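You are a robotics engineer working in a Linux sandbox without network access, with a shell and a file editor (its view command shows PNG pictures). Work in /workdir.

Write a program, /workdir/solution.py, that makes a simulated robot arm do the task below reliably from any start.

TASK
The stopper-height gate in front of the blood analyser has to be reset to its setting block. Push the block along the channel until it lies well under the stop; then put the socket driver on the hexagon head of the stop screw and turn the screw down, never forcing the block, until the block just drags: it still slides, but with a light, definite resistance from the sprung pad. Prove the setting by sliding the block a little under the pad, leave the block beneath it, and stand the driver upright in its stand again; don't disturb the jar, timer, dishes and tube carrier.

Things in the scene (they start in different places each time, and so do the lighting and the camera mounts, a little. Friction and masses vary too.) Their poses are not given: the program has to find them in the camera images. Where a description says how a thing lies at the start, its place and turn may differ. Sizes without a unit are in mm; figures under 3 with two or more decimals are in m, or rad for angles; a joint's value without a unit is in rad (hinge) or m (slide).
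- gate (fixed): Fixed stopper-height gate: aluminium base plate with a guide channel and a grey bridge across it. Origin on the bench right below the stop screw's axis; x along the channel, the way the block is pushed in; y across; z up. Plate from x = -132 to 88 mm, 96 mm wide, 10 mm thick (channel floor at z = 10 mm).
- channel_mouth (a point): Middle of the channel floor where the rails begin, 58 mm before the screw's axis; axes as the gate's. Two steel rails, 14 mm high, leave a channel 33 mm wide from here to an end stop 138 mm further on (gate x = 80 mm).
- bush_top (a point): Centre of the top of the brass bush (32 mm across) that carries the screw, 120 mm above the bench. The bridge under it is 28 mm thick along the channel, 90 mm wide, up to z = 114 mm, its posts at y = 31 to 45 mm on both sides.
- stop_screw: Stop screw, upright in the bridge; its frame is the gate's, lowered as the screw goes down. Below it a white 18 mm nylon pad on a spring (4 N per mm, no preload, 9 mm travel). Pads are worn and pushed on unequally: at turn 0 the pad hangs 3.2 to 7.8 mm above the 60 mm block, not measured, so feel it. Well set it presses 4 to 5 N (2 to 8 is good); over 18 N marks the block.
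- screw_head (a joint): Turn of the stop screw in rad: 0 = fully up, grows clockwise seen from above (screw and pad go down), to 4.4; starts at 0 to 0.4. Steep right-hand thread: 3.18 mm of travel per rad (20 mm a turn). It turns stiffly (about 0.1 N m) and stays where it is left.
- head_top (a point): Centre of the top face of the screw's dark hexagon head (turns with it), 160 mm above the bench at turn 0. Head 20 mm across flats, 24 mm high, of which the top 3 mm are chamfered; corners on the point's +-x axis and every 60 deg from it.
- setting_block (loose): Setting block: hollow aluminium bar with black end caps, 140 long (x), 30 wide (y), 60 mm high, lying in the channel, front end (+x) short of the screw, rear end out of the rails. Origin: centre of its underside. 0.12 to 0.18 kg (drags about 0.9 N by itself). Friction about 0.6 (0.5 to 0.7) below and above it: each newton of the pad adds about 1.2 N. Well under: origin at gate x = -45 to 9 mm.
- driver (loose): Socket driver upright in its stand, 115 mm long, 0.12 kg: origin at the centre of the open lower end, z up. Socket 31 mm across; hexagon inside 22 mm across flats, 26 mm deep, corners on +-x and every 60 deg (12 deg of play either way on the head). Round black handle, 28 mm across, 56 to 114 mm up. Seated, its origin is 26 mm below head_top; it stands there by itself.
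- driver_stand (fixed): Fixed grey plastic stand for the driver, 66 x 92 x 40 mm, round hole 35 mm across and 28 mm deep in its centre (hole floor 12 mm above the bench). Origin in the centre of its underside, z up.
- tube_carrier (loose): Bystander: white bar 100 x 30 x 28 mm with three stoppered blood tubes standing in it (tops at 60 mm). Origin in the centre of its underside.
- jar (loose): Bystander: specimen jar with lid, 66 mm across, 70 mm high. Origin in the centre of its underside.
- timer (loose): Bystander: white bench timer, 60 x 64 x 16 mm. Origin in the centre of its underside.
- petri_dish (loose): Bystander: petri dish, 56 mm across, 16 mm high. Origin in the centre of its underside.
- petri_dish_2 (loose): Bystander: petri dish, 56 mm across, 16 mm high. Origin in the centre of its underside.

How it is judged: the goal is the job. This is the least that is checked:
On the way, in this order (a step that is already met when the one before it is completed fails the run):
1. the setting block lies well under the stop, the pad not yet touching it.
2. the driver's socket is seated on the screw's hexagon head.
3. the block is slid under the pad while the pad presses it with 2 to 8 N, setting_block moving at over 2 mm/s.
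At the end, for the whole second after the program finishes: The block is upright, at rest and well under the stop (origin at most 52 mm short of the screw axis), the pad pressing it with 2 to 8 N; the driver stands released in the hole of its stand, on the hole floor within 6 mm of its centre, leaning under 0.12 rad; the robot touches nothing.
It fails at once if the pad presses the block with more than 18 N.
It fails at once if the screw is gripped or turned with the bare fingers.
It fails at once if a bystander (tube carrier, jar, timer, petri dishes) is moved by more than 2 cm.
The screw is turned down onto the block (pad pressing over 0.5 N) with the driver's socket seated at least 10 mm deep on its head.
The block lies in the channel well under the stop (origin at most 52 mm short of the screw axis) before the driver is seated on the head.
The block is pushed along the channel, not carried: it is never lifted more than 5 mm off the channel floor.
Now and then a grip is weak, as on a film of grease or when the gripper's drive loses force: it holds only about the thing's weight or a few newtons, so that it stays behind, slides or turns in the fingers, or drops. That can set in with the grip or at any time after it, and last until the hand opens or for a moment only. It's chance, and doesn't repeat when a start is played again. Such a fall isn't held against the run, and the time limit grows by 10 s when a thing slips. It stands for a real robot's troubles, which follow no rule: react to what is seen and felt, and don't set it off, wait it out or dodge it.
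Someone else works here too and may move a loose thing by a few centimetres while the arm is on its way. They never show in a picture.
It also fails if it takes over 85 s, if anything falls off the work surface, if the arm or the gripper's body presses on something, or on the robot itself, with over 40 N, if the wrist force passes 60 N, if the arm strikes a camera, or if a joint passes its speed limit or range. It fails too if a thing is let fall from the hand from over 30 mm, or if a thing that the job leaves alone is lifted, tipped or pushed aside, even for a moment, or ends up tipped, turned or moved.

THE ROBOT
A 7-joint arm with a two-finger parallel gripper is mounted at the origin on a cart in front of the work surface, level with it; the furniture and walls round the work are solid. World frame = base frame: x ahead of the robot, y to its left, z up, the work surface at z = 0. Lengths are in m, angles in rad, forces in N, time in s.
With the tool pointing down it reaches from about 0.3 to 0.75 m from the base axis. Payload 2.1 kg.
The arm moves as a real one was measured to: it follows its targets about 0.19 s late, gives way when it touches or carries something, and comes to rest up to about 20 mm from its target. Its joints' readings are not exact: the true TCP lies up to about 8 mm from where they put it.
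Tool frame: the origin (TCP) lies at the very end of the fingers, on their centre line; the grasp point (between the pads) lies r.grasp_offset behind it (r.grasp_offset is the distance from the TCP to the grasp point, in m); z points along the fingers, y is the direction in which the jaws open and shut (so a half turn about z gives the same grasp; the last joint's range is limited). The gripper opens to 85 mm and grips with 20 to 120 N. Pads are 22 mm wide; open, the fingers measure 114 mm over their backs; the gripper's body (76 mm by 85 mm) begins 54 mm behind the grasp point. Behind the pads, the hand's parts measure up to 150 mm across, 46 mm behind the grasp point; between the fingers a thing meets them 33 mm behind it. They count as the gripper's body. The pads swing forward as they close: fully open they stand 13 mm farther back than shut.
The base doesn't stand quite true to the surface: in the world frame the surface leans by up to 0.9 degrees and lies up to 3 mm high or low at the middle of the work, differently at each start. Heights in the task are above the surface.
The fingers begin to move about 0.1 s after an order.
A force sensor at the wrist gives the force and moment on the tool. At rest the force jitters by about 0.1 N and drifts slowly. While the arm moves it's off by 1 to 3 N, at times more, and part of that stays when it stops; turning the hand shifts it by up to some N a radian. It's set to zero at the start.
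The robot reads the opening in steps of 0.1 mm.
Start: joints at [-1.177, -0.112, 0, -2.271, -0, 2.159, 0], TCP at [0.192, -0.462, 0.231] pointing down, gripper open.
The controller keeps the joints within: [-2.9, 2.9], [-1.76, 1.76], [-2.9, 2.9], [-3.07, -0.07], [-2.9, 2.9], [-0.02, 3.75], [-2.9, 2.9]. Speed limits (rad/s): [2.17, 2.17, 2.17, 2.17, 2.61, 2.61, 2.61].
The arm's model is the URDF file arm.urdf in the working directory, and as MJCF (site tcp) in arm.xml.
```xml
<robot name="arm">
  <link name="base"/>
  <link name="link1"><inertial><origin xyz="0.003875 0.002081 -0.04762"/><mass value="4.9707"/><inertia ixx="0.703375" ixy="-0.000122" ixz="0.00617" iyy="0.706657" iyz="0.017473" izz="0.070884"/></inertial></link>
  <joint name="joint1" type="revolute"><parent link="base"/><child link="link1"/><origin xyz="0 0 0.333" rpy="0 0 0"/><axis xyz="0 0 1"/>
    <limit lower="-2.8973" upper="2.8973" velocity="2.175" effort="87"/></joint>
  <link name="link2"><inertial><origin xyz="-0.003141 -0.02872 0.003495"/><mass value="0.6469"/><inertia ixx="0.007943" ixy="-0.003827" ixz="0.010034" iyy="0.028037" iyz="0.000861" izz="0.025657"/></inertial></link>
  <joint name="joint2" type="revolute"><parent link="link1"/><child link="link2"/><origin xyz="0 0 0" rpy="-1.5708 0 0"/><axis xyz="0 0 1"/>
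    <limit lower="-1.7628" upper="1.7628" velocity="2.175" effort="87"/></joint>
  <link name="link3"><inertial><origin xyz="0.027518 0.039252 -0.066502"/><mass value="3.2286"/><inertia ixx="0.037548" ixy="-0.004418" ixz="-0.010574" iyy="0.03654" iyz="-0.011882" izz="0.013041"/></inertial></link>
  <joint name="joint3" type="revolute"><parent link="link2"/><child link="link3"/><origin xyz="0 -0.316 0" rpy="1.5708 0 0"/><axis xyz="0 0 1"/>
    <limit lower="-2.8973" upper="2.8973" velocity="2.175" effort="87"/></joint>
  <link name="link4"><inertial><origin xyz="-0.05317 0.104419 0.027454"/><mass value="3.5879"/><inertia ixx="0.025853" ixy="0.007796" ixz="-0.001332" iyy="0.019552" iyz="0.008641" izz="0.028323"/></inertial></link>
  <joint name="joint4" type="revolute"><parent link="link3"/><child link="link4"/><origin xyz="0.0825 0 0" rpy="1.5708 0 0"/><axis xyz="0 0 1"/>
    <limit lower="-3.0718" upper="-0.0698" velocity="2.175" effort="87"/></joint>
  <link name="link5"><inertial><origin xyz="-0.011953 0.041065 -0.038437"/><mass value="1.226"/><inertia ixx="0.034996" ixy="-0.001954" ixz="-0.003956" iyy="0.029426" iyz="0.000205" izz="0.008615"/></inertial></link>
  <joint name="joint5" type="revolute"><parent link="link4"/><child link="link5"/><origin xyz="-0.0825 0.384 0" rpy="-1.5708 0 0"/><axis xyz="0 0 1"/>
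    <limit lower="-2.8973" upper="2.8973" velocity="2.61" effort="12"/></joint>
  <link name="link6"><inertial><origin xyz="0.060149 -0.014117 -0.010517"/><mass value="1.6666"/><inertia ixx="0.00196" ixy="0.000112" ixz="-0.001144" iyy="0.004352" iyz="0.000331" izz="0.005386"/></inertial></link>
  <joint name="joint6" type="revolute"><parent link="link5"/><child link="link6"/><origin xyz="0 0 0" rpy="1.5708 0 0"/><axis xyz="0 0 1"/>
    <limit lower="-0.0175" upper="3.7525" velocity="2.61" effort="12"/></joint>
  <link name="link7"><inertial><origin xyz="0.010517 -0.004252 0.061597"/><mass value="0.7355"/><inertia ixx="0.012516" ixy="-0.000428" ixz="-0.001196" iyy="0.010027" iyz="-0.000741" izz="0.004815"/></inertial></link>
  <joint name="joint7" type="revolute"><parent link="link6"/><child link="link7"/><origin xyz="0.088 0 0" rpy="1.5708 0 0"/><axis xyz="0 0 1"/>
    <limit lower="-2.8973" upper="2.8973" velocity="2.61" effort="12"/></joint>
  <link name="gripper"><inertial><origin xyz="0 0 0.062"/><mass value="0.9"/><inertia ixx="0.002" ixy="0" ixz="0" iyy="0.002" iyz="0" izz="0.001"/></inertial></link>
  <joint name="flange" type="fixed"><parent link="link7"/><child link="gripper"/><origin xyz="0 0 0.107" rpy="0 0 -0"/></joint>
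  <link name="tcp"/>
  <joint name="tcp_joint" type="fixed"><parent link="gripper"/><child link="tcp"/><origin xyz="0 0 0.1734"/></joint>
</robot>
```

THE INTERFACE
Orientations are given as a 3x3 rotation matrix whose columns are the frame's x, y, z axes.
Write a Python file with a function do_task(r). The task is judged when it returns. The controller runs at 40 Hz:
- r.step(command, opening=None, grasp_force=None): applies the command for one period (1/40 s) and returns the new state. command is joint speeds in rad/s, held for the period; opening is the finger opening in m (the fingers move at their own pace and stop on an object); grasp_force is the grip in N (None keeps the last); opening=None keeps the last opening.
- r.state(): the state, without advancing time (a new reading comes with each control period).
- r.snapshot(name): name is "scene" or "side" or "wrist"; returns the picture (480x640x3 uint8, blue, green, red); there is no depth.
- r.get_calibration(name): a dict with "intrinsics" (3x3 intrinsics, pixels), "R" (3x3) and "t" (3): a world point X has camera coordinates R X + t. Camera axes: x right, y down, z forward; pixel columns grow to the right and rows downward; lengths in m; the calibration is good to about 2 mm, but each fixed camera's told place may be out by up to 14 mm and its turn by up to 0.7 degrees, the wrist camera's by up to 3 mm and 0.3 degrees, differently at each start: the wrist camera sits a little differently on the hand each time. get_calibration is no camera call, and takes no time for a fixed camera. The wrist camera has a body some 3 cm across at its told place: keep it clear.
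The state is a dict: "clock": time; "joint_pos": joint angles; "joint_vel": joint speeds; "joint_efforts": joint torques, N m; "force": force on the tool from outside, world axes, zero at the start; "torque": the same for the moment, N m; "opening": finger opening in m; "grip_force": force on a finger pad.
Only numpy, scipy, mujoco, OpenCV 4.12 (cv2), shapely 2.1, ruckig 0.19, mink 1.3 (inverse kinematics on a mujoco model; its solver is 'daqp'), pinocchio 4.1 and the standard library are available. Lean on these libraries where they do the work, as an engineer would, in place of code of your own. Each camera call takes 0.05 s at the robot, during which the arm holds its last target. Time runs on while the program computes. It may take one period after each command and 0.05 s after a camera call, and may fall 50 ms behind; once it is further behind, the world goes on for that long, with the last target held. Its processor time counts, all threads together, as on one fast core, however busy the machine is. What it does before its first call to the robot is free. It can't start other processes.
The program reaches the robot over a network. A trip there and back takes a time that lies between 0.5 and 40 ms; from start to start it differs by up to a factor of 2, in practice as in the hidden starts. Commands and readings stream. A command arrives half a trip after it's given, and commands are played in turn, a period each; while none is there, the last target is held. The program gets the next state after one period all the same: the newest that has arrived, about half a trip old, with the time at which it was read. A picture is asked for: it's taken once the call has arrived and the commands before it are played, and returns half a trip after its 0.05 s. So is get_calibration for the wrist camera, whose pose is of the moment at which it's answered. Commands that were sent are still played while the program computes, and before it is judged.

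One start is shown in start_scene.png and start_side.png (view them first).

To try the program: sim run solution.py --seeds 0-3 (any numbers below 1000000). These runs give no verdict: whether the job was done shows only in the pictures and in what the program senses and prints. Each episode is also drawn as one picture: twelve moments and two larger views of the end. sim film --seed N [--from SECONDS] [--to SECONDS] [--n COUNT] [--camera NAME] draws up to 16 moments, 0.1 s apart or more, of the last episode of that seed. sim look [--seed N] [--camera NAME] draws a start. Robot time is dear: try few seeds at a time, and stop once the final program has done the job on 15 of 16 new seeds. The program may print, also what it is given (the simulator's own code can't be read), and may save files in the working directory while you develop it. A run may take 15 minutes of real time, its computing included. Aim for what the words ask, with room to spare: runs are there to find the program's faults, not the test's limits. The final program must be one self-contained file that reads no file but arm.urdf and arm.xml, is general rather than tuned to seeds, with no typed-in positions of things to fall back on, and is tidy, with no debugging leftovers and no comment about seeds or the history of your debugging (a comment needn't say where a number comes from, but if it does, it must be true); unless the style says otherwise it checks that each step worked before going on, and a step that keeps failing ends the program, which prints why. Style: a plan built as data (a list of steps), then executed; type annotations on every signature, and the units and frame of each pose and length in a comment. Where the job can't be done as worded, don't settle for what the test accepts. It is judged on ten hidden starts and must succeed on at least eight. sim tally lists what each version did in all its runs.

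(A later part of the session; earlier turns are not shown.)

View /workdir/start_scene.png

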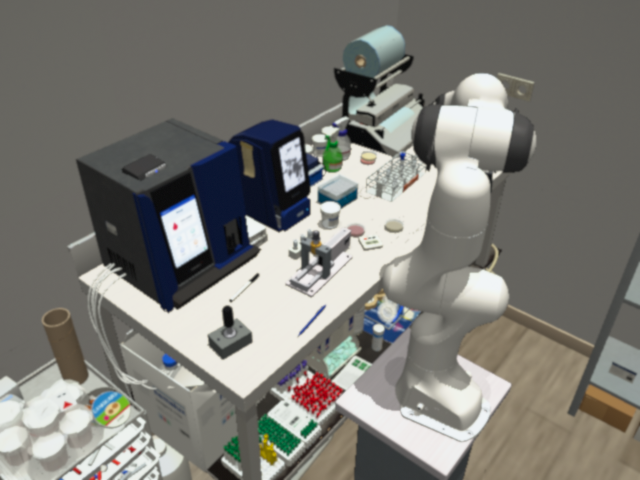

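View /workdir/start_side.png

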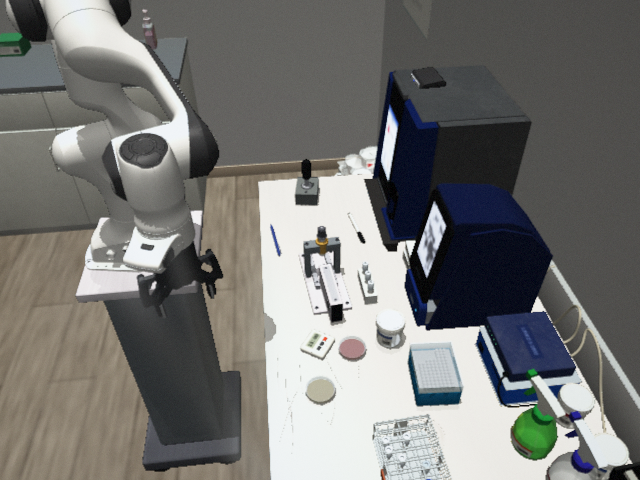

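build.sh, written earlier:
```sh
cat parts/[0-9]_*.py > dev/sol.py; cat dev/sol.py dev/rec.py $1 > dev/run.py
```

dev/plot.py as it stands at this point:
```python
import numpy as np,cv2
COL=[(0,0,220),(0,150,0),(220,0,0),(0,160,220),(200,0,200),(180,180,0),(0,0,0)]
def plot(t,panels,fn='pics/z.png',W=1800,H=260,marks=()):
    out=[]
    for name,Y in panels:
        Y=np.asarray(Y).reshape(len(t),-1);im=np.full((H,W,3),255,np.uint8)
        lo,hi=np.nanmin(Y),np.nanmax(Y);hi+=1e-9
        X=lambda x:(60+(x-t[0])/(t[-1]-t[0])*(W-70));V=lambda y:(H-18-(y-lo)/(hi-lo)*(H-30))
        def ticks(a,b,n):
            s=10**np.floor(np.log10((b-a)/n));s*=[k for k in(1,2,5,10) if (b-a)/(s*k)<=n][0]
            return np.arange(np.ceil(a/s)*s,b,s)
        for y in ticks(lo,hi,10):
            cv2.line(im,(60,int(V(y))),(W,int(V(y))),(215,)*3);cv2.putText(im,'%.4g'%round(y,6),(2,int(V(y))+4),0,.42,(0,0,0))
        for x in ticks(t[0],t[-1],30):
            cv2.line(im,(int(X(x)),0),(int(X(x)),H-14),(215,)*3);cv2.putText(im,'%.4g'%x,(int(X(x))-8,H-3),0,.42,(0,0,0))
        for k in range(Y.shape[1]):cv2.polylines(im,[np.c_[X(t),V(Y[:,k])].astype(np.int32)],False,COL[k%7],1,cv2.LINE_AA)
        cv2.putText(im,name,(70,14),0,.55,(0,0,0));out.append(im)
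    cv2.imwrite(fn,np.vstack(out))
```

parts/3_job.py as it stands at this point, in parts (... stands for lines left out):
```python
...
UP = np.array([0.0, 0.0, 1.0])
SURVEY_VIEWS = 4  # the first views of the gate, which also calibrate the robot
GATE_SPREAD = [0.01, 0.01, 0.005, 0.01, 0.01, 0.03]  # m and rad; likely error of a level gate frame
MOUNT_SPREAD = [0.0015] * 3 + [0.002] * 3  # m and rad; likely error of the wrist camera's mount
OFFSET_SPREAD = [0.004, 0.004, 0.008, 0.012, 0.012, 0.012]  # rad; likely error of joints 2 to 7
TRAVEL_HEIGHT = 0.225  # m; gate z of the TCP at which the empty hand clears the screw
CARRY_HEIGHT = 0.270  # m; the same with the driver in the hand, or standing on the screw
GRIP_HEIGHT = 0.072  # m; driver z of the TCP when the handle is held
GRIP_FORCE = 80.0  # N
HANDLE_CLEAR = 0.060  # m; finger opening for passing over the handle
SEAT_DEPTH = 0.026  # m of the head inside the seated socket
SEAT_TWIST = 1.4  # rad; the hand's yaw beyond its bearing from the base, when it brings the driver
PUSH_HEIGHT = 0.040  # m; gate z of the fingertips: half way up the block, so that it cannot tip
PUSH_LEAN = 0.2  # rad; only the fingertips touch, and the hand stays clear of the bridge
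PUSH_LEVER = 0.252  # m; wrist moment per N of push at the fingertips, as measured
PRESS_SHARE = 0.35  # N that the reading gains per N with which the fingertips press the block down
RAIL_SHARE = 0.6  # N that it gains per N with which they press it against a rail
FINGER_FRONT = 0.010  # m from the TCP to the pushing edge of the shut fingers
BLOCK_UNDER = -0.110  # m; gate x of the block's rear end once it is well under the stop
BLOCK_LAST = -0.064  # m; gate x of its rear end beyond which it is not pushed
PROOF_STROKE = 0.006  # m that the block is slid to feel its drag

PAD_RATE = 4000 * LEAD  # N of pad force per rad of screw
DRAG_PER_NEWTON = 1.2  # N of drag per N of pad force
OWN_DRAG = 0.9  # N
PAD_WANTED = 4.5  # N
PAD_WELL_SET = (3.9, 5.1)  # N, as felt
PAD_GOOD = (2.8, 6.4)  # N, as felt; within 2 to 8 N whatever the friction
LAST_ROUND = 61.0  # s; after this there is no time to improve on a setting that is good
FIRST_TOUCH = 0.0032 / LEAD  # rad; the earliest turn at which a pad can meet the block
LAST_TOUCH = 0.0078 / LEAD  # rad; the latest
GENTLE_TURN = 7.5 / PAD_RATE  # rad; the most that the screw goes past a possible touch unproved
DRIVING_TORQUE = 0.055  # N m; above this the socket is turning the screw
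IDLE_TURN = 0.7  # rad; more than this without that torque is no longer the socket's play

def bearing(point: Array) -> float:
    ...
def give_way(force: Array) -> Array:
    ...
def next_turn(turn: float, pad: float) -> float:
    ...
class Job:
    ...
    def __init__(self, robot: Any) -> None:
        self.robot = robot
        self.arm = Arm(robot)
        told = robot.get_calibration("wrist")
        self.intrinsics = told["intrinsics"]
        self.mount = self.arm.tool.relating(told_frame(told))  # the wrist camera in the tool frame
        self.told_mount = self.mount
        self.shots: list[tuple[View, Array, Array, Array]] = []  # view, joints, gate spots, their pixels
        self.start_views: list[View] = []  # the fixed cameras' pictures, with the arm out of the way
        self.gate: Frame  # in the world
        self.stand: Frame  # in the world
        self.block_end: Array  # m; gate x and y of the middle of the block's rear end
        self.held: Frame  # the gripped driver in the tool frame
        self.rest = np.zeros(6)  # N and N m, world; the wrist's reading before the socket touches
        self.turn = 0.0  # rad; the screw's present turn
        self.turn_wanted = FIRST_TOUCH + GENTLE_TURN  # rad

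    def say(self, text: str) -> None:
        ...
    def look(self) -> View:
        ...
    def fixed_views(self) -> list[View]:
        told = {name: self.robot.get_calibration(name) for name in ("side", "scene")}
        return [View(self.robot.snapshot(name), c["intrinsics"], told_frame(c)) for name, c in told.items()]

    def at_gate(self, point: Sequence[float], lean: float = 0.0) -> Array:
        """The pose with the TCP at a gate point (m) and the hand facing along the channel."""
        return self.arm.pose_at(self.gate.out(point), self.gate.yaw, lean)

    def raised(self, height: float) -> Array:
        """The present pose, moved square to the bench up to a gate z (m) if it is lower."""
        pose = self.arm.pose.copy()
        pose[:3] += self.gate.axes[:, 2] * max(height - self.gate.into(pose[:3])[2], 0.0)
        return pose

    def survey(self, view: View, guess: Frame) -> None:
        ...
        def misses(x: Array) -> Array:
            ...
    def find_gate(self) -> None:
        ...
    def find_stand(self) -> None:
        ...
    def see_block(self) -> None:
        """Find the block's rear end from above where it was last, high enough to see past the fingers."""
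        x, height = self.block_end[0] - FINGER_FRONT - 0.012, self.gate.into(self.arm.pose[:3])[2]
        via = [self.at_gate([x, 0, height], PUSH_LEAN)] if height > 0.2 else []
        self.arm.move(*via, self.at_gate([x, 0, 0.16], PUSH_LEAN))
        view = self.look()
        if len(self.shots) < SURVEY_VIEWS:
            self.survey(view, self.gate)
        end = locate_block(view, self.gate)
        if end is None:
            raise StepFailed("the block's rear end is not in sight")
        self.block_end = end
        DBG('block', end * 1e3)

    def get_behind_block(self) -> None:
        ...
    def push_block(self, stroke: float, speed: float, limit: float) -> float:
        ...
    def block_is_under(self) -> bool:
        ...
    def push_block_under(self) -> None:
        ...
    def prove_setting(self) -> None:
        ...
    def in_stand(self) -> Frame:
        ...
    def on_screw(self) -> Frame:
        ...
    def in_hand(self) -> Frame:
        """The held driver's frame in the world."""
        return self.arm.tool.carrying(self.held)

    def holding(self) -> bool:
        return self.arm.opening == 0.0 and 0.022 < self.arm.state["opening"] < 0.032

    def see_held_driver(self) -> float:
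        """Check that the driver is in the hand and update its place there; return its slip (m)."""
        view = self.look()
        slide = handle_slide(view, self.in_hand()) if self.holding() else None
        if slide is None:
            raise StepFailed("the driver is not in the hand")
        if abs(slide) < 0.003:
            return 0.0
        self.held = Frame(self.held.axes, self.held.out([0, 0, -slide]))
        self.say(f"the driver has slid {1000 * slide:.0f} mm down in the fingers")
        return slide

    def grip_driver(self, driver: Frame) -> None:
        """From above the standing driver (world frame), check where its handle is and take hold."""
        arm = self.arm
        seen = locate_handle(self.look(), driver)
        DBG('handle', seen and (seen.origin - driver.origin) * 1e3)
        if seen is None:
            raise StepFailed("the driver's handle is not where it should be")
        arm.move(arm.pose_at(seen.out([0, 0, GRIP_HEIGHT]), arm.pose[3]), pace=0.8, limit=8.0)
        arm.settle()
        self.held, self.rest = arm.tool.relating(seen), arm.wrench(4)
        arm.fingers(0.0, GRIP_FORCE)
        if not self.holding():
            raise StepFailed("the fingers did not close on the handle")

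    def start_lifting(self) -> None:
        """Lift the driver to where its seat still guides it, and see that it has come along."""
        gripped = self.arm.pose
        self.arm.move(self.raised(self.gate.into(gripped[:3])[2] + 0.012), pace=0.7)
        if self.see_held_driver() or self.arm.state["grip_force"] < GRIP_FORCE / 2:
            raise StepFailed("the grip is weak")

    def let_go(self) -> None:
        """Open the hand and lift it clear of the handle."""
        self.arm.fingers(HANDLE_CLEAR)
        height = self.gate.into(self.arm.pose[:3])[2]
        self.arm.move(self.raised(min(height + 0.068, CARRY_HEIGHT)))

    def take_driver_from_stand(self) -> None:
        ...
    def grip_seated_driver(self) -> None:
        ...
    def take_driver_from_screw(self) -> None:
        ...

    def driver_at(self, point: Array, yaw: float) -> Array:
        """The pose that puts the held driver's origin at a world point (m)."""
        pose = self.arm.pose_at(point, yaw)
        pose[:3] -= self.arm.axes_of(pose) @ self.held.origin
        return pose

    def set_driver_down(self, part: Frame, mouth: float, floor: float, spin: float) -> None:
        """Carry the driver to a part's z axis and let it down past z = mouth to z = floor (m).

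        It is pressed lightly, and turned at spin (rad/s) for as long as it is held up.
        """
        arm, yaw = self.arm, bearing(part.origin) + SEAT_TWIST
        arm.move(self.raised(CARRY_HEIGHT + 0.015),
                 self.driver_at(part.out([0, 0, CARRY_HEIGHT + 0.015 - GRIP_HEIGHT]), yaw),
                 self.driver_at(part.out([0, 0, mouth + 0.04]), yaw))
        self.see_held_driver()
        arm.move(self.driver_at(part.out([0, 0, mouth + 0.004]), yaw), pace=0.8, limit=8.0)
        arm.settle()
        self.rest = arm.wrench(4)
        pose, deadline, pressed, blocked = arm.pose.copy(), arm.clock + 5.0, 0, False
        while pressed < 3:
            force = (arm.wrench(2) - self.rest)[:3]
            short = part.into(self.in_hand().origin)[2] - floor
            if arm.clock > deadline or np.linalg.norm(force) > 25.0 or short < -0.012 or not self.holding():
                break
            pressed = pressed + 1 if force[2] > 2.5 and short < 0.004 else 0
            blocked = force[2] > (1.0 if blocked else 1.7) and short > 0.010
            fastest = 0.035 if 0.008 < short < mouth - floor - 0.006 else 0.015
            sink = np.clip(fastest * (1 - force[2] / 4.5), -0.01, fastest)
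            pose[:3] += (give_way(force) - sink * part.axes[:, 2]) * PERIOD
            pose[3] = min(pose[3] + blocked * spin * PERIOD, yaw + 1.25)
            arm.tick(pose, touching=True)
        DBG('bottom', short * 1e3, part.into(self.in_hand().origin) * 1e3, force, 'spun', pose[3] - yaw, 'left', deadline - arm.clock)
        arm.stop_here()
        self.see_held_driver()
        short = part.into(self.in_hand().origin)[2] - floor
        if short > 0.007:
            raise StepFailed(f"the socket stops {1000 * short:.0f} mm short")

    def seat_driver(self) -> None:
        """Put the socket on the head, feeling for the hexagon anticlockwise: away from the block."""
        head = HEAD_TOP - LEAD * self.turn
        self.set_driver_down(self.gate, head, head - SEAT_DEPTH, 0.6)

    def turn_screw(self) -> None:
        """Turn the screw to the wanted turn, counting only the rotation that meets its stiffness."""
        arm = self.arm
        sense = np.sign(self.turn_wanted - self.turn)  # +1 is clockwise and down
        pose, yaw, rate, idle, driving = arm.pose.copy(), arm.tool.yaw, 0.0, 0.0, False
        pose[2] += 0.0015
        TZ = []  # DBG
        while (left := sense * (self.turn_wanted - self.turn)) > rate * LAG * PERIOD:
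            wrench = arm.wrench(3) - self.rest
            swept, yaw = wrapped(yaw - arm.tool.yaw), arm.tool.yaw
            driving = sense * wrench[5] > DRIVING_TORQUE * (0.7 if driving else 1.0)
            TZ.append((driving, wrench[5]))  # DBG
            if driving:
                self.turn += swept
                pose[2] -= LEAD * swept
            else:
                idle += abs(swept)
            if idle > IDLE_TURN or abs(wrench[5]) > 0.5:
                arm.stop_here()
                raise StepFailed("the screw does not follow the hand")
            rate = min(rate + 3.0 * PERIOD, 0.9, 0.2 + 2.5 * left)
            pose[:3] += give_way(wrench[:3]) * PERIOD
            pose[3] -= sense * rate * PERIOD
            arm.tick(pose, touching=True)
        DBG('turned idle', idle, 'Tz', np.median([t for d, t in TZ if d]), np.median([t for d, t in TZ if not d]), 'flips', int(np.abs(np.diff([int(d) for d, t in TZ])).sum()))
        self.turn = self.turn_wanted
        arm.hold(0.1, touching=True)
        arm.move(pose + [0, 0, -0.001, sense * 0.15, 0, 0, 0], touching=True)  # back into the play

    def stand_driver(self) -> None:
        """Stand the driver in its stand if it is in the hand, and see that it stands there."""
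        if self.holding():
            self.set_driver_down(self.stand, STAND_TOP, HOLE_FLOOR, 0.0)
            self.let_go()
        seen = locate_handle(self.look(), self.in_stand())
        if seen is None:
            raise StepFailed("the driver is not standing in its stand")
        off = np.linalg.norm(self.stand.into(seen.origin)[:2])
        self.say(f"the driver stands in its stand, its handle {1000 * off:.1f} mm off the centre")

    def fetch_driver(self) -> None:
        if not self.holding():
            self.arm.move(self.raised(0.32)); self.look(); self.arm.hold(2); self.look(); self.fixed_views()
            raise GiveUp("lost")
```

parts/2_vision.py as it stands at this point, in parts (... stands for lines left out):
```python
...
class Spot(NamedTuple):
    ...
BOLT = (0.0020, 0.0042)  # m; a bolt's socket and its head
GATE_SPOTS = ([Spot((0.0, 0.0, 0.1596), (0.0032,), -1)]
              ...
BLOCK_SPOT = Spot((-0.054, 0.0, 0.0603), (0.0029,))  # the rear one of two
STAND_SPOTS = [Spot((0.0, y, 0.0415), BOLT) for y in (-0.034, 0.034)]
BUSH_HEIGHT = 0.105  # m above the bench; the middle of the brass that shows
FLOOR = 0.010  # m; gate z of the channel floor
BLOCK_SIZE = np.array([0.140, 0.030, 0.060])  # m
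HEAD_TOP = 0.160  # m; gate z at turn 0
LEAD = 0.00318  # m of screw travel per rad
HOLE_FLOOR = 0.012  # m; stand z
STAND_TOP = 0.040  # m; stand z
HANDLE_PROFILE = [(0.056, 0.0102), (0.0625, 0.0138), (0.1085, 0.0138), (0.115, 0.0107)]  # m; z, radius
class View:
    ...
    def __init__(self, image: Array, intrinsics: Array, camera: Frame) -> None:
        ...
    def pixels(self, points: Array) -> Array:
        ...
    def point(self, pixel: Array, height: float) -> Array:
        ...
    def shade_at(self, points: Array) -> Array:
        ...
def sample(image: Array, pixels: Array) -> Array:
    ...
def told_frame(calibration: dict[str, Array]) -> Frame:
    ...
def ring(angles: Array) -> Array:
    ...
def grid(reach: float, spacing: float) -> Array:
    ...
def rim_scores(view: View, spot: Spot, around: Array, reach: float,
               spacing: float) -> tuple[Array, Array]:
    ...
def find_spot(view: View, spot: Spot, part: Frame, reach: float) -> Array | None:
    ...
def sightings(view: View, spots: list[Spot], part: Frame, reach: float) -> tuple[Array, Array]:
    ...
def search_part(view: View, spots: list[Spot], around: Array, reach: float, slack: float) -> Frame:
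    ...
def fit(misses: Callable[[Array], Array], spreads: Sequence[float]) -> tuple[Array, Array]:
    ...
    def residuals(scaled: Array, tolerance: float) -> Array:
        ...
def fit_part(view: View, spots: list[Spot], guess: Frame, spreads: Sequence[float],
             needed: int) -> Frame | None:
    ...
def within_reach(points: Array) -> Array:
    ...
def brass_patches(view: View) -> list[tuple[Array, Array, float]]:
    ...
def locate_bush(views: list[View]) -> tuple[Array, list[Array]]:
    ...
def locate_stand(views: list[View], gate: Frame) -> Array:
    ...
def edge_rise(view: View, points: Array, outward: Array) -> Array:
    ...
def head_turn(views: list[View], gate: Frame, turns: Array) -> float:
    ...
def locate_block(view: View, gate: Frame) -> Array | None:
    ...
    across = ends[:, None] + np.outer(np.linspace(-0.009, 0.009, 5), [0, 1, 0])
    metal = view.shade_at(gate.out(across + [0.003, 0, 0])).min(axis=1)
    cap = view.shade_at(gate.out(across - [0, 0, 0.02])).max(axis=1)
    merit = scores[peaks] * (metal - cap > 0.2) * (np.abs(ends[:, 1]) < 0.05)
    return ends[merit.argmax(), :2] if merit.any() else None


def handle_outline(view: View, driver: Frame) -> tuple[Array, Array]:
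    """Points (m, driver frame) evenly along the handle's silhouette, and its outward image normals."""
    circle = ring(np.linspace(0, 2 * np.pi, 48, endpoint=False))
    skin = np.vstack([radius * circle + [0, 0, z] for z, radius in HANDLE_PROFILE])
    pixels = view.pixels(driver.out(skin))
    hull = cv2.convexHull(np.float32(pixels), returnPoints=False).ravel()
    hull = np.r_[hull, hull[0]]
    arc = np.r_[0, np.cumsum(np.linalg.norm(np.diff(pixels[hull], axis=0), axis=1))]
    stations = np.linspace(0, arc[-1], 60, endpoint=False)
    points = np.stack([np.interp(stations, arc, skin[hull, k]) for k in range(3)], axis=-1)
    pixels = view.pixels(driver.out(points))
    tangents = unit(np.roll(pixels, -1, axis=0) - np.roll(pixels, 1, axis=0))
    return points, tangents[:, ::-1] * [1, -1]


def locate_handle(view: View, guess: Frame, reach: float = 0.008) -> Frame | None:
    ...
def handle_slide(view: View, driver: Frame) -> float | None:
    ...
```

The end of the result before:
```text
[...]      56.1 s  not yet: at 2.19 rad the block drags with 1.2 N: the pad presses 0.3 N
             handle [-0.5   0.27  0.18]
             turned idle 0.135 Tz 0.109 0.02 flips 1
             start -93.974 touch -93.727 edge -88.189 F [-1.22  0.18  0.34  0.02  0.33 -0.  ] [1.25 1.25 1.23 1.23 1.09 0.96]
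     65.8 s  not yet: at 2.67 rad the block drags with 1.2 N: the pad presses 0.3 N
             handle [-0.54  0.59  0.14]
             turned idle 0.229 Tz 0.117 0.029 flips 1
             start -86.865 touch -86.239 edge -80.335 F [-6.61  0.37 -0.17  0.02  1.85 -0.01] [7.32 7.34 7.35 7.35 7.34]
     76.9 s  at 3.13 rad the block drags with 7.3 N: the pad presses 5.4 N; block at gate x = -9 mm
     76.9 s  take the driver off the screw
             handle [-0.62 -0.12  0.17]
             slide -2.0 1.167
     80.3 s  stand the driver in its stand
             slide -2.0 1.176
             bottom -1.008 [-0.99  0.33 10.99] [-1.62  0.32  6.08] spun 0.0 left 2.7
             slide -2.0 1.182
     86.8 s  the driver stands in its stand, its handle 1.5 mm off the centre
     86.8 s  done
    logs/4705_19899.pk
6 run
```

```bash
cd /workdir; cat > dev/seg.py <<'E'
exec(open('dev/ld.py').read())
out=[]
for a in sys.argv[1:]:
    n,a,b=a.split(',');L,I=load(n);L=[l for l in L if float(a)<l['clock']<float(b)];g=lambda k:np.array([l[k] for l in L])
    plot(g('clock'),[('z',np.c_[g('p')[:,2],g('pose')[:,2]]*1e3),('xy',(g('p')-g('p')[0])[:,:2]*1e3),('yaw',g('yaw')),('F',g('force')),('Tz',g('torque')[:,2]),('Txy',g('torque')[:,:2]),('grip',np.c_[g('opening')*1e3,g('grip_force')])],W=1900//len(sys.argv[1:]),H=200);out.append(cv2.imread('pics/z.png'))
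cv2.imwrite('pics/z.png',np.hstack(out))
E
sed -i 's/ticks(t\[0\],t\[-1\],30)/ticks(t[0],t[-1],W\/\/60)/' dev/plot.py; python3 dev/seg.py 4705,18,22 2187,17.7,21.6 9985,18.5,22.3 2187,53,55.5
```

View /workdir/pics/z.png

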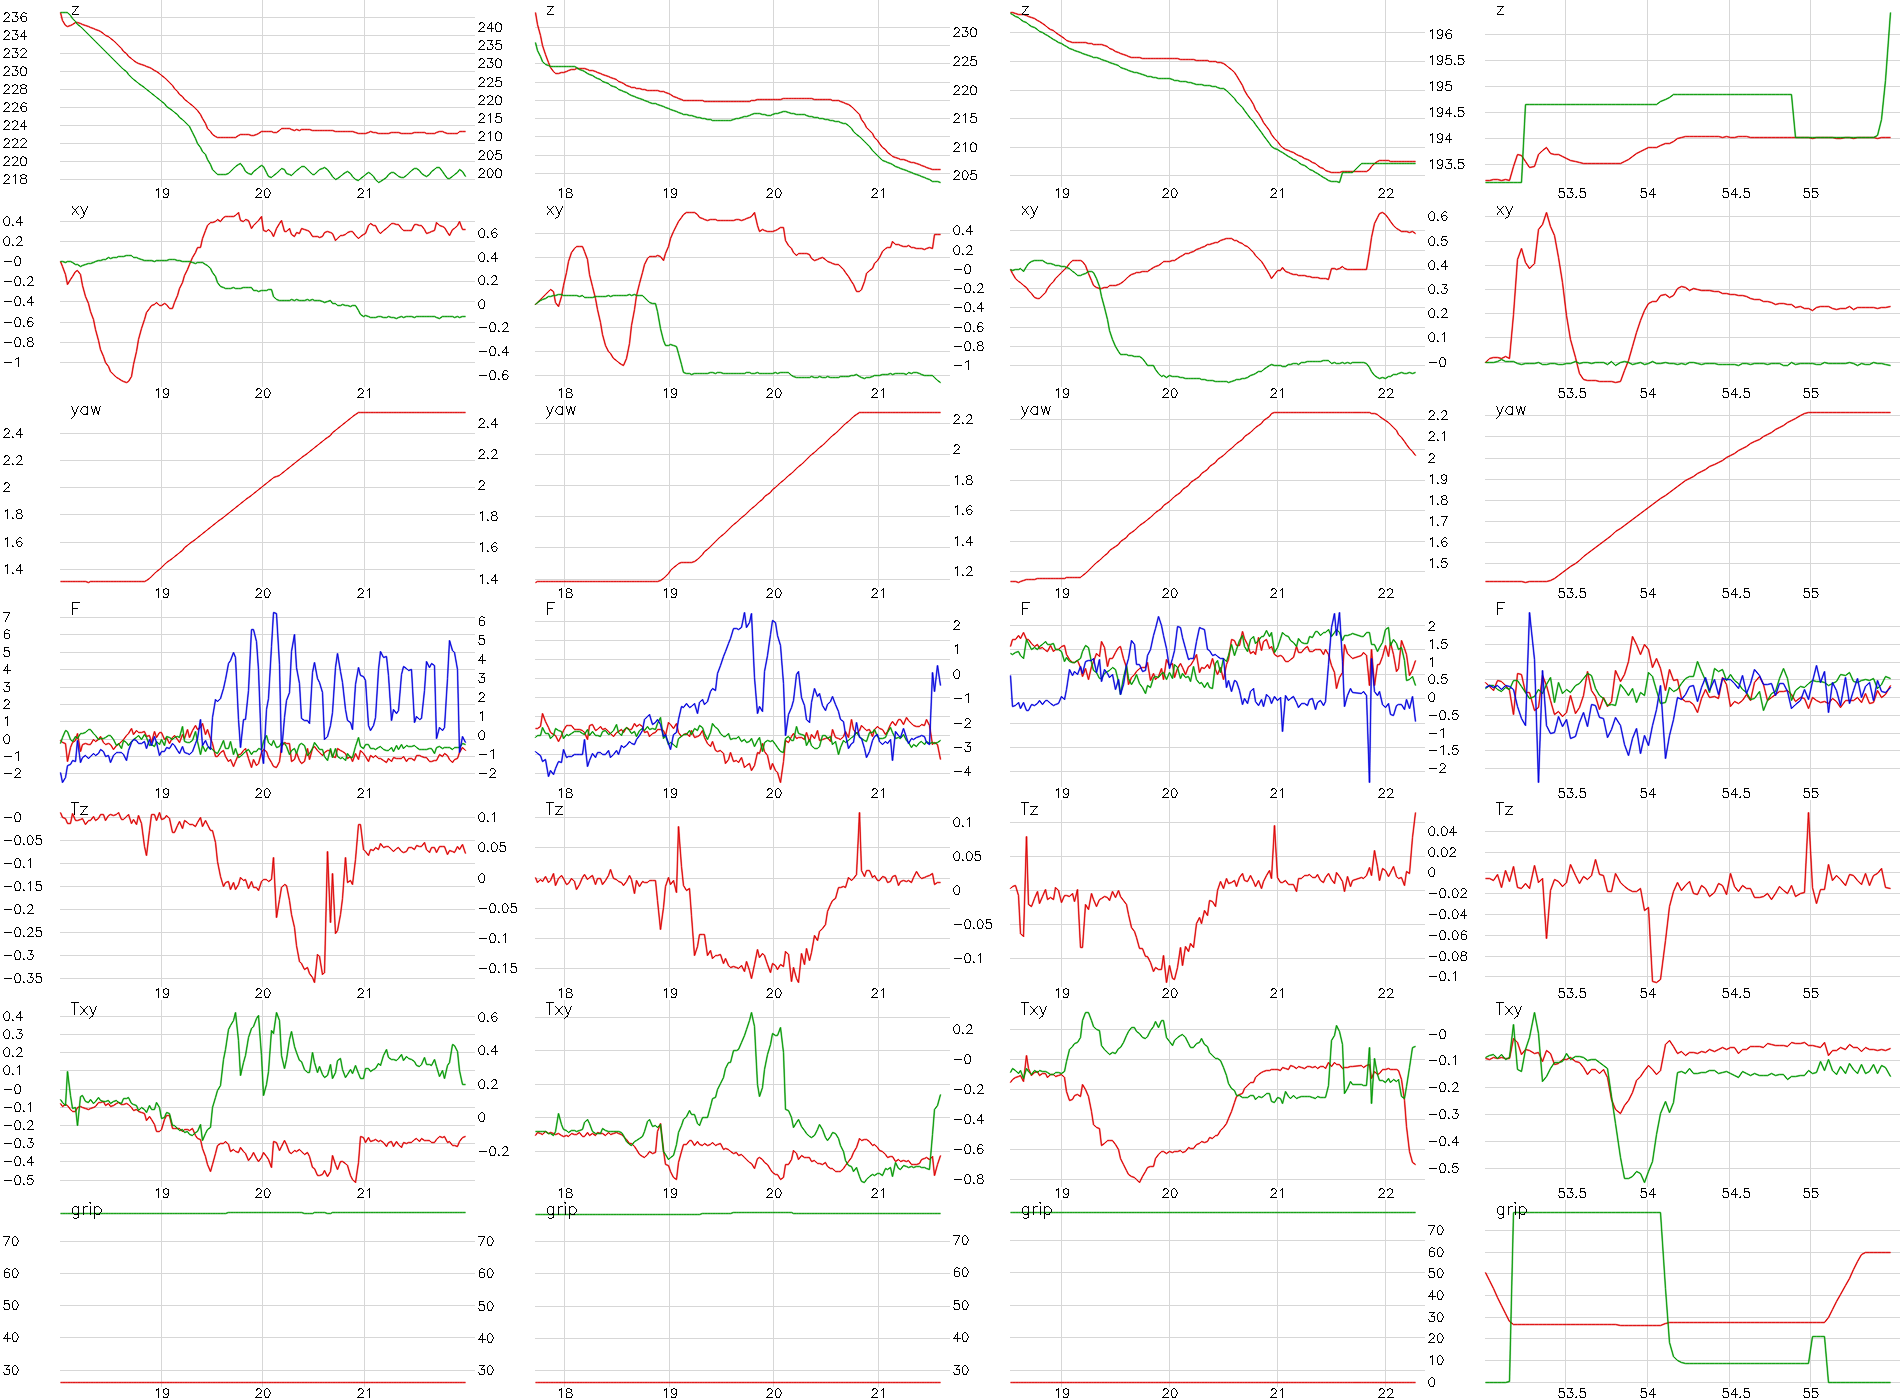

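```bash
cd /workdir; python3 - <<'E'
s=open('parts/3_job.py').read()
a=s.index("    def set_driver_down");b=s.index("    def turn_screw")
s=s[:a]+'''    def carry_driver(self, part: Frame, mouth: float) -> View:
        """Bring the driver over a part's z axis, clear above z = mouth (m); return the view there."""
        yaw = bearing(part.origin) + SEAT_TWIST
        self.arm.move(self.raised(CARRY_HEIGHT + 0.015),
                      self.driver_at(part.out([0, 0, CARRY_HEIGHT + 0.015 - GRIP_HEIGHT]), yaw),
                      self.driver_at(part.out([0, 0, mouth + 0.04]), yaw))
        view = self.look()
        self.track_held_driver(view)
        return view

    def lower_driver(self, part: Frame, mouth: float, floor: float, spin: float) -> None:
        """Let the driver down a part's z axis past z = mouth to z = floor (m), pressing lightly.

        While it is held up it is turned at spin (rad/s), and the other way if that wedges it.
        """
        arm = self.arm
        arm.move(self.driver_at(part.out([0, 0, mouth + 0.004]), arm.pose[3]), pace=0.8, limit=8.0)
        arm.settle()
        arm.hold(0.15)
        self.rest = arm.wrench(4)
        pose, deadline, shorts = arm.pose.copy(), arm.clock + 6.0, deque([np.inf], 4)
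        pressed, rate, swing = 0, 0.0, 0.15  # periods on the floor; rad/s; rad since the last reversal
        Y0 = pose[3]; REV = 0  # DBG
        while pressed < 3 and arm.clock < deadline and self.holding():
            force = (arm.wrench(2) - self.rest)[:3]
            shorts.append(short := part.into(self.in_hand().origin)[2] - floor)
            if np.linalg.norm(force) > 25.0 or short < -0.012 or swing > 1.4:
                break
            held_up = force[2] > 1.5 and shorts[0] - short < 0.0002
            pressed = pressed + 1 if held_up and force[2] > 2.5 and short < 0.005 else 0
            if swing > 0.25 and -np.sign(spin) * (arm.wrench(4) - self.rest)[5] > 0.05:
                spin, swing = -spin, 0.0
                REV += 1  # DBG
            rate += 0.5 * (spin * (held_up and short > 0.005) - rate)
            swing += abs(rate) * PERIOD
            if force[2] > 1.2:
                sink = max(0.003 * (5.0 - force[2]), -0.01)
            else:
                sink = 0.035 if 0.008 < short < mouth - floor - 0.006 else 0.015
            pose[:3] += (give_way(force) - sink * part.axes[:, 2]) * PERIOD
            pose[3] += rate * PERIOD
            arm.tick(pose, touching=True)
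        DBG('bottom', short * 1e3, part.into(self.in_hand().origin) * 1e3, force, 'spun', pose[3] - Y0, REV, 'took', 6 - deadline + arm.clock)
        arm.stop_here()
        self.track_held_driver(self.look())
        short = part.into(self.in_hand().origin)[2] - floor
        if short > 0.008:
            raise StepFailed(f"the socket stops {1000 * short:.0f} mm short")

    def seat_driver(self) -> None:
        """Put the socket on the head, feeling for the hexagon anticlockwise: away from the block."""
        head = HEAD_TOP - LEAD * self.turn
        view = self.carry_driver(self.gate, head)
        if block_has_left(view, self.gate, self.block_end):
            self.block_end[0] -= 0.03
            raise StepFailed("the block has been moved")
        self.lower_driver(self.gate, head, head - SEAT_DEPTH, 0.55)

'''+s[b:]
s=s.replace("""            self.set_driver_down(self.stand, STAND_TOP, HOLE_FLOOR, 0.0)
""","""            self.carry_driver(self.stand, STAND_TOP)
            self.lower_driver(self.stand, STAND_TOP, HOLE_FLOOR, 0.0)
""")
a=s.index("    def see_held_driver");b=s.index("    def grip_driver")
s=s[:a]+'''    def grip_is_weak(self) -> bool:
        return self.arm.state["grip_force"] < GRIP_FORCE / 3

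    def seen_slide(self, view: View) -> float:
        """How far (m) the driver seems to hang below its known place in the hand."""
        slide = handle_slide(view, self.in_hand()) if self.holding() else None
        if slide is None:
            raise StepFailed("the driver is not in the hand")
        return slide

    def track_held_driver(self, view: View) -> bool:
        """Update the driver's place in the hand; return whether it has slipped."""
        slide = self.seen_slide(view) - self.slide_at_grip
        if abs(slide) < 0.003:
            return False
        self.held = Frame(self.held.axes, self.held.out([0, 0, -slide]))
        self.say(f"the driver has slid {1000 * slide:.0f} mm down in the fingers")
        return True

'''+s[b:]
s=s.replace("""        if not self.holding():
            raise StepFailed("the fingers did not close on the handle")
""","""        self.slide_at_grip = self.seen_slide(self.look())
""").replace("""        arm.settle()
        self.held, self.rest = arm.tool.relating(seen), arm.wrench(4)
        arm.fingers(0.0, GRIP_FORCE)
""","""        arm.settle()
        arm.opening = 0.0
        arm.hold(0.2)
        self.held, self.rest = arm.tool.relating(seen), arm.wrench(5)
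        self.held.origin[1] = 0.0  # the jaws centre it
        arm.fingers(0.0, GRIP_FORCE)
""").replace("""        gripped = self.arm.pose
        self.arm.move(self.raised(self.gate.into(gripped[:3])[2] + 0.012), pace=0.7)
        if self.see_held_driver() or self.arm.state["grip_force"] < GRIP_FORCE / 2:""","""        self.arm.move(self.raised(self.height() + 0.012), pace=0.7)
        if self.track_held_driver(self.look()) or self.grip_is_weak():""")
s=s.replace("    def raised(",'''    def height(self) -> float:
        """Gate z (m) of the TCP at the present pose."""
        return float(self.gate.into(self.arm.pose[:3])[2])

    def raised(''').replace("height - self.gate.into(pose[:3])[2]","height - self.height()").replace("""        height = self.gate.into(self.arm.pose[:3])[2]
        self.arm.move(self.raised(min(height +""","""        self.arm.move(self.raised(min(self.height() +""").replace("0.012, self.gate.into(self.arm.pose[:3])[2]","0.012, self.height()")
s=s.replace("""  # the gripped driver in the tool frame
""","""  # the gripped driver in the tool frame
        self.slide_at_grip = 0.0  # m; the slide that the camera read when the fingers had just closed
""").replace("if idle > IDLE_TURN or abs(wrench[5]) > 0.5:","if idle > IDLE_TURN or abs(wrench[5]) > 0.3 or self.grip_is_weak():")
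s=s.replace("PAD_WELL_SET = (3.9, 5.1)  # N, as felt","PAD_WELL_SET = (3.7, 5.4)  # N, as felt; 4 to 5 N give or take the reading's scatter").replace("LAST_ROUND = 61.0","LAST_ROUND = 58.0")
open('parts/3_job.py','w').write(s)
s=open('parts/2_vision.py').read()
s=s.replace("def handle_outline",'''def block_has_left(view: View, gate: Frame, end: Array) -> bool:
    """Whether the picture lacks the spot of a block with its rear end at this gate x and y (m)."""
    spot = gate.out(np.r_[end, FLOOR] + [BLOCK_SIZE[0] / 2, 0, 0] + BLOCK_SPOT.centre)
    in_picture = np.all(np.abs(view.pixels(spot) - [320, 240]) < [300, 220])
    DBG('blockspot', in_picture, float(rim_scores(view, BLOCK_SPOT, spot, 0.004, 0.0005)[1].max()))
    return bool(in_picture and rim_scores(view, BLOCK_SPOT, spot, 0.004, 0.0005)[1].max() < 0.3)


def handle_outline''')
open('parts/2_vision.py','w').write(s)
E
sh dev/build.sh; python3 - <<'E'
exec(open('dev/ld.py').read())
DBG=lambda *a:print(a[1:],end='')
for n in '4076 9985 6483 4461 2187 4705'.split():
    L,I=load(n);i=[i for i in I if i['n']=='see_held_driver' and i['tool'].origin[2]>.25][0]
    for d in(0,-.02,.02):block_has_left(i['v'],i['gate'],i['block_end']+[d,0])
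    print()
E
cat > dev/go.sh <<'E'
sh dev/build.sh $2; sim run dev/run.py --seeds $1 > logs/out_$1.txt; grep -v -e ' s  let go' -e ' s  prove' -e ' s  grip' -e ' s  turn' -e ' s  find' -e ' s  take' -e ' s  push' -e drawn -e '  block \[' -e printed -e ' start -' -e ' survey' -e ' handle \[' -e ' slide ' logs/out_$1.txt
E
sh dev/go.sh 11-16
```

```text
(np.True_, 0.9255785942077637)(np.True_, 0.3113285303115845)(np.True_, 0.04315448924899101)
(np.True_, 0.9177404642105103)(np.True_, 0.23425225913524628)(np.True_, 0.09042687714099884)
(np.True_, 0.9083583950996399)(np.True_, 0.29194027185440063)(np.True_, 0.07640335708856583)
(np.True_, 0.89284348487854)(np.True_, 0.315419465303421)(np.True_, 0.06167261302471161)
(np.True_, 0.9235836267471313)(np.True_, 0.47253280878067017)(np.True_, 0.0656532496213913)
(np.True_, 0.9289308786392212)(np.False_, 0.24811600148677826)(np.True_, 0.006940913386642933)
seed 11: ran (52.58 s, 0.34 s of it while the program computed)
  peaks (forces smoothed over 0.04 s; joint_speed as a share of its limit): {'wrist_N': 7.5, 'joint_speed': 0.7}
      4.3 s  gate at [ 0.46 -0.01 -0.  ], yaw 1.40, screw at 0.33 rad
     12.6 s  stand at [ 0.44  0.19 -0.01]
             coarse [ 4.21 16.37 -0.28]
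     15.4 s  seat the driver on the screw
             blockspot True 0.927
             bottom -0.313 [  0.56  -0.02 132.64] [-1.67 -0.18  4.31] spun 0.0 0 took 2.025
             turned idle 0.413 Tz 0.114 0.005 flips 1
     29.6 s  not yet: at 1.60 rad the block drags with 1.2 N: the pad presses 0.2 N
             turned idle 0.135 Tz 0.105 0.011 flips 1
     41.4 s  at 2.19 rad the block drags with 7.2 N: the pad presses 5.2 N; block at gate x = -23 mm
     45.0 s  stand the driver in its stand
     47.0 s  the driver has slid 4 mm down in the fingers
             bottom 0.562 [-0.45 -0.19 12.67] [-2.09 -0.58  5.44] spun 0.0 0 took 1.975
     51.2 s  the driver stands in its stand, its handle 0.7 mm off the centre
     51.2 s  done
    logs/2187_20456.pk
seed 12: ran (72.34 s, 0.48 s of it while the program computed)
  peaks (forces smoothed over 0.04 s; joint_speed as a share of its limit): {'wrist_N': 9.48, 'joint_speed': 0.68}
      4.3 s  gate at [ 0.5  -0.05  0.  ], yaw 1.45, screw at 0.28 rad
     12.4 s  stand at [0.49 0.21 0.  ]
             coarse [ 6.28 -4.49  0.3 ]
     15.5 s  seat the driver on the screw
             blockspot True 0.918
             bottom -0.112 [  0.75   0.11 132.99] [-1.36 -0.98  3.95] spun 0.069 0 took 2.175
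             turned idle 0.138 Tz 0.119 0.021 flips 1
     29.4 s  not yet: at 1.60 rad the block drags with 1.1 N: the pad presses 0.1 N
             turned idle 0.113 Tz 0.124 0.022 flips 1
     39.5 s  not yet: at 2.19 rad the block drags with 1.0 N: the pad presses 0.1 N
             turned idle 0.135 Tz 0.12 0.022 flips 1
     49.8 s  not yet: at 2.67 rad the block drags with 9.9 N: the pad presses 7.5 N
             turned idle 0.355 Tz -0.108 -0.014 flips 1
     60.8 s  at 2.44 rad the block drags with 5.3 N: the pad presses 3.7 N; block at gate x = -8 mm
     64.5 s  stand the driver in its stand
             bottom 0.334 [ 0.85 -0.2  12.33] [-1.06 -0.44  5.07] spun 0.0 0 took 1.95
     70.9 s  the driver stands in its stand, its handle 0.8 mm off the centre
     70.9 s  done
    logs/4705_20456.pk
seed 13: ran (64.55 s, 0.38 s of it while the program computed)
  peaks (forces smoothed over 0.04 s; joint_speed as a share of its limit): {'wrist_N': 7.57, 'joint_speed': 0.68}
      4.3 s  gate at [ 0.53 -0.15  0.  ], yaw 1.48, screw at 0.38 rad
     12.4 s  stand at [0.42 0.1  0.  ]
             coarse [-0.63  4.67 -1.95]
     15.2 s  seat the driver on the screw
             blockspot True 0.92
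             bottom -1.062 [  0.18  -0.41 131.79] [-1.28  1.24  4.52] spun 0.0 0 took 2.3
             turned idle 0.48 Tz 0.084 -0.001 flips 1
     30.4 s  not yet: at 1.60 rad the block drags with 0.8 N: the pad presses 0.0 N
             turned idle 0.158 Tz 0.095 0.003 flips 1
     41.0 s  not yet: at 2.19 rad the block drags with 0.9 N: the pad presses 0.0 N
             turned idle 0.134 Tz 0.097 0.01 flips 1
     52.7 s  at 2.67 rad the block drags with 5.6 N: the pad presses 3.9 N; block at gate x = -16 mm
     56.4 s  stand the driver in its stand
             bottom 1.914 [ 0.32 -0.58 14.02] [-2.28 -0.6   5.44] spun 0.0 0 took 1.875
     63.1 s  the driver stands in its stand, its handle 0.3 mm off the centre
     63.1 s  done
    logs/4404_20456.pk
seed 14: ran (64.0 s, 0.46 s of it while the program computed)
  peaks (forces smoothed over 0.04 s; joint_speed as a share of its limit): {'wrist_N': 7.53, 'joint_speed': 0.69}
      4.4 s  gate at [ 0.49  0.   -0.  ], yaw 1.67, screw at 0.18 rad
     12.3 s  stand at [ 0.47  0.21 -0.  ]
             coarse [ 4.03 -3.88  0.45]
     15.1 s  seat the driver on the screw
             blockspot True 0.901
             bottom 0.286 [  0.02  -0.24 133.72] [-0.7  -1.6   4.76] spun -0.055 1 took 3.575
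             turned idle 0.458 Tz 0.115 0.009 flips 1
     31.6 s  not yet: at 1.60 rad the block drags with 0.9 N: the pad presses 0.0 N
             turned idle 0.135 Tz 0.114 0.017 flips 1
     42.0 s  not yet: at 2.19 rad the block drags with 7.6 N: the pad presses 5.6 N
             turned idle 0.361 Tz -0.096 -0.01 flips 1
     52.9 s  at 2.10 rad the block drags with 6.2 N: the pad presses 4.4 N; block at gate x = -15 mm
     56.5 s  stand the driver in its stand
             bottom 0.256 [ 0.61 -0.26 12.26] [-1.28 -0.09  5.1 ] spun 0.0 0 took 1.95
     62.6 s  the driver stands in its stand, its handle 0.4 mm off the centre
     62.6 s  done
    logs/6684_20456.pk
seed 15: ran (73.03 s, 0.47 s of it while the program computed)
  peaks (forces smoothed over 0.04 s; joint_speed as a share of its limit): {'wrist_N': 6.64, 'joint_speed': 0.68}
      4.5 s  gate at [ 0.44 -0.08  0.  ], yaw 1.41, screw at 0.20 rad
     12.8 s  stand at [0.45 0.13 0.  ]
             coarse [-0.04  8.04  1.78]
     15.5 s  seat the driver on the screw
             blockspot True 0.913
             bottom 1.309 [ -0.9    0.39 134.68] [-1.33  0.34  4.41] spun 0.0 0 took 1.65
             turned idle 0.251 Tz 0.092 0.016 flips 1
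     29.9 s  not yet: at 1.60 rad the block drags with 0.8 N: the pad presses 0.0 N
             turned idle 0.134 Tz 0.107 0.013 flips 1
     40.5 s  not yet: at 2.19 rad the block drags with 0.9 N: the pad presses 0.0 N
             turned idle 0.135 Tz 0.09 0.01 flips 1
     51.1 s  not yet: at 2.67 rad the block drags with 4.7 N: the pad presses 3.2 N
             turned idle 0.136 Tz 0.117 0.009 flips 1
     61.8 s  at 2.78 rad the block drags with 6.4 N: the pad presses 4.6 N; block at gate x = -10 mm
     65.5 s  stand the driver in its stand
             bottom -0.615 [ 0.2   0.91 11.51] [-1.97  0.04  5.38] spun 0.0 0 took 1.85
     71.6 s  the driver stands in its stand, its handle 1.7 mm off the centre
     71.6 s  done
    logs/5786_20538.pk
seed 16: ran (74.84 s, 0.46 s of it while the program computed)
  peaks (forces smoothed over 0.04 s; joint_speed as a share of its limit): {'wrist_N': 7.96, 'joint_speed': 0.67}
      4.2 s  gate at [ 0.48 -0.09  0.  ], yaw 1.50, screw at 0.07 rad
     12.1 s  stand at [0.42 0.1  0.  ]
             coarse [14.13 10.95 -0.68]
     14.9 s  seat the driver on the screw
             blockspot True 0.924
             bottom 0.924 [  0.01  -0.   134.65] [-0.73  0.48  2.51] spun 0.0 0 took 1.675
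             turned idle 0.161 Tz 0.101 0.02 flips 1
     29.2 s  not yet: at 1.60 rad the block drags with 1.0 N: the pad presses 0.1 N
             turned idle 0.136 Tz 0.098 0.017 flips 1
     39.3 s  not yet: at 2.19 rad the block drags with 1.0 N: the pad presses 0.1 N
             turned idle 0.135 Tz 0.108 0.022 flips 1
     49.4 s  not yet: at 2.67 rad the block drags with 8.2 N: the pad presses 6.1 N
     52.8 s  not yet: the screw does not follow the hand
             turned idle 0.359 Tz -0.093 -0.005 flips 1
     63.4 s  at 2.55 rad the block drags with 6.1 N: the pad presses 4.3 N; block at gate x = -9 mm
     66.9 s  stand the driver in its stand
             bottom -0.152 [ 0.49  0.64 12.01] [-1.95  0.18  4.23] spun 0.0 0 took 2.025
     73.5 s  the driver stands in its stand, its handle 0.5 mm off the centre
     73.5 s  done
    logs/6787_20562.pk
6 run
```

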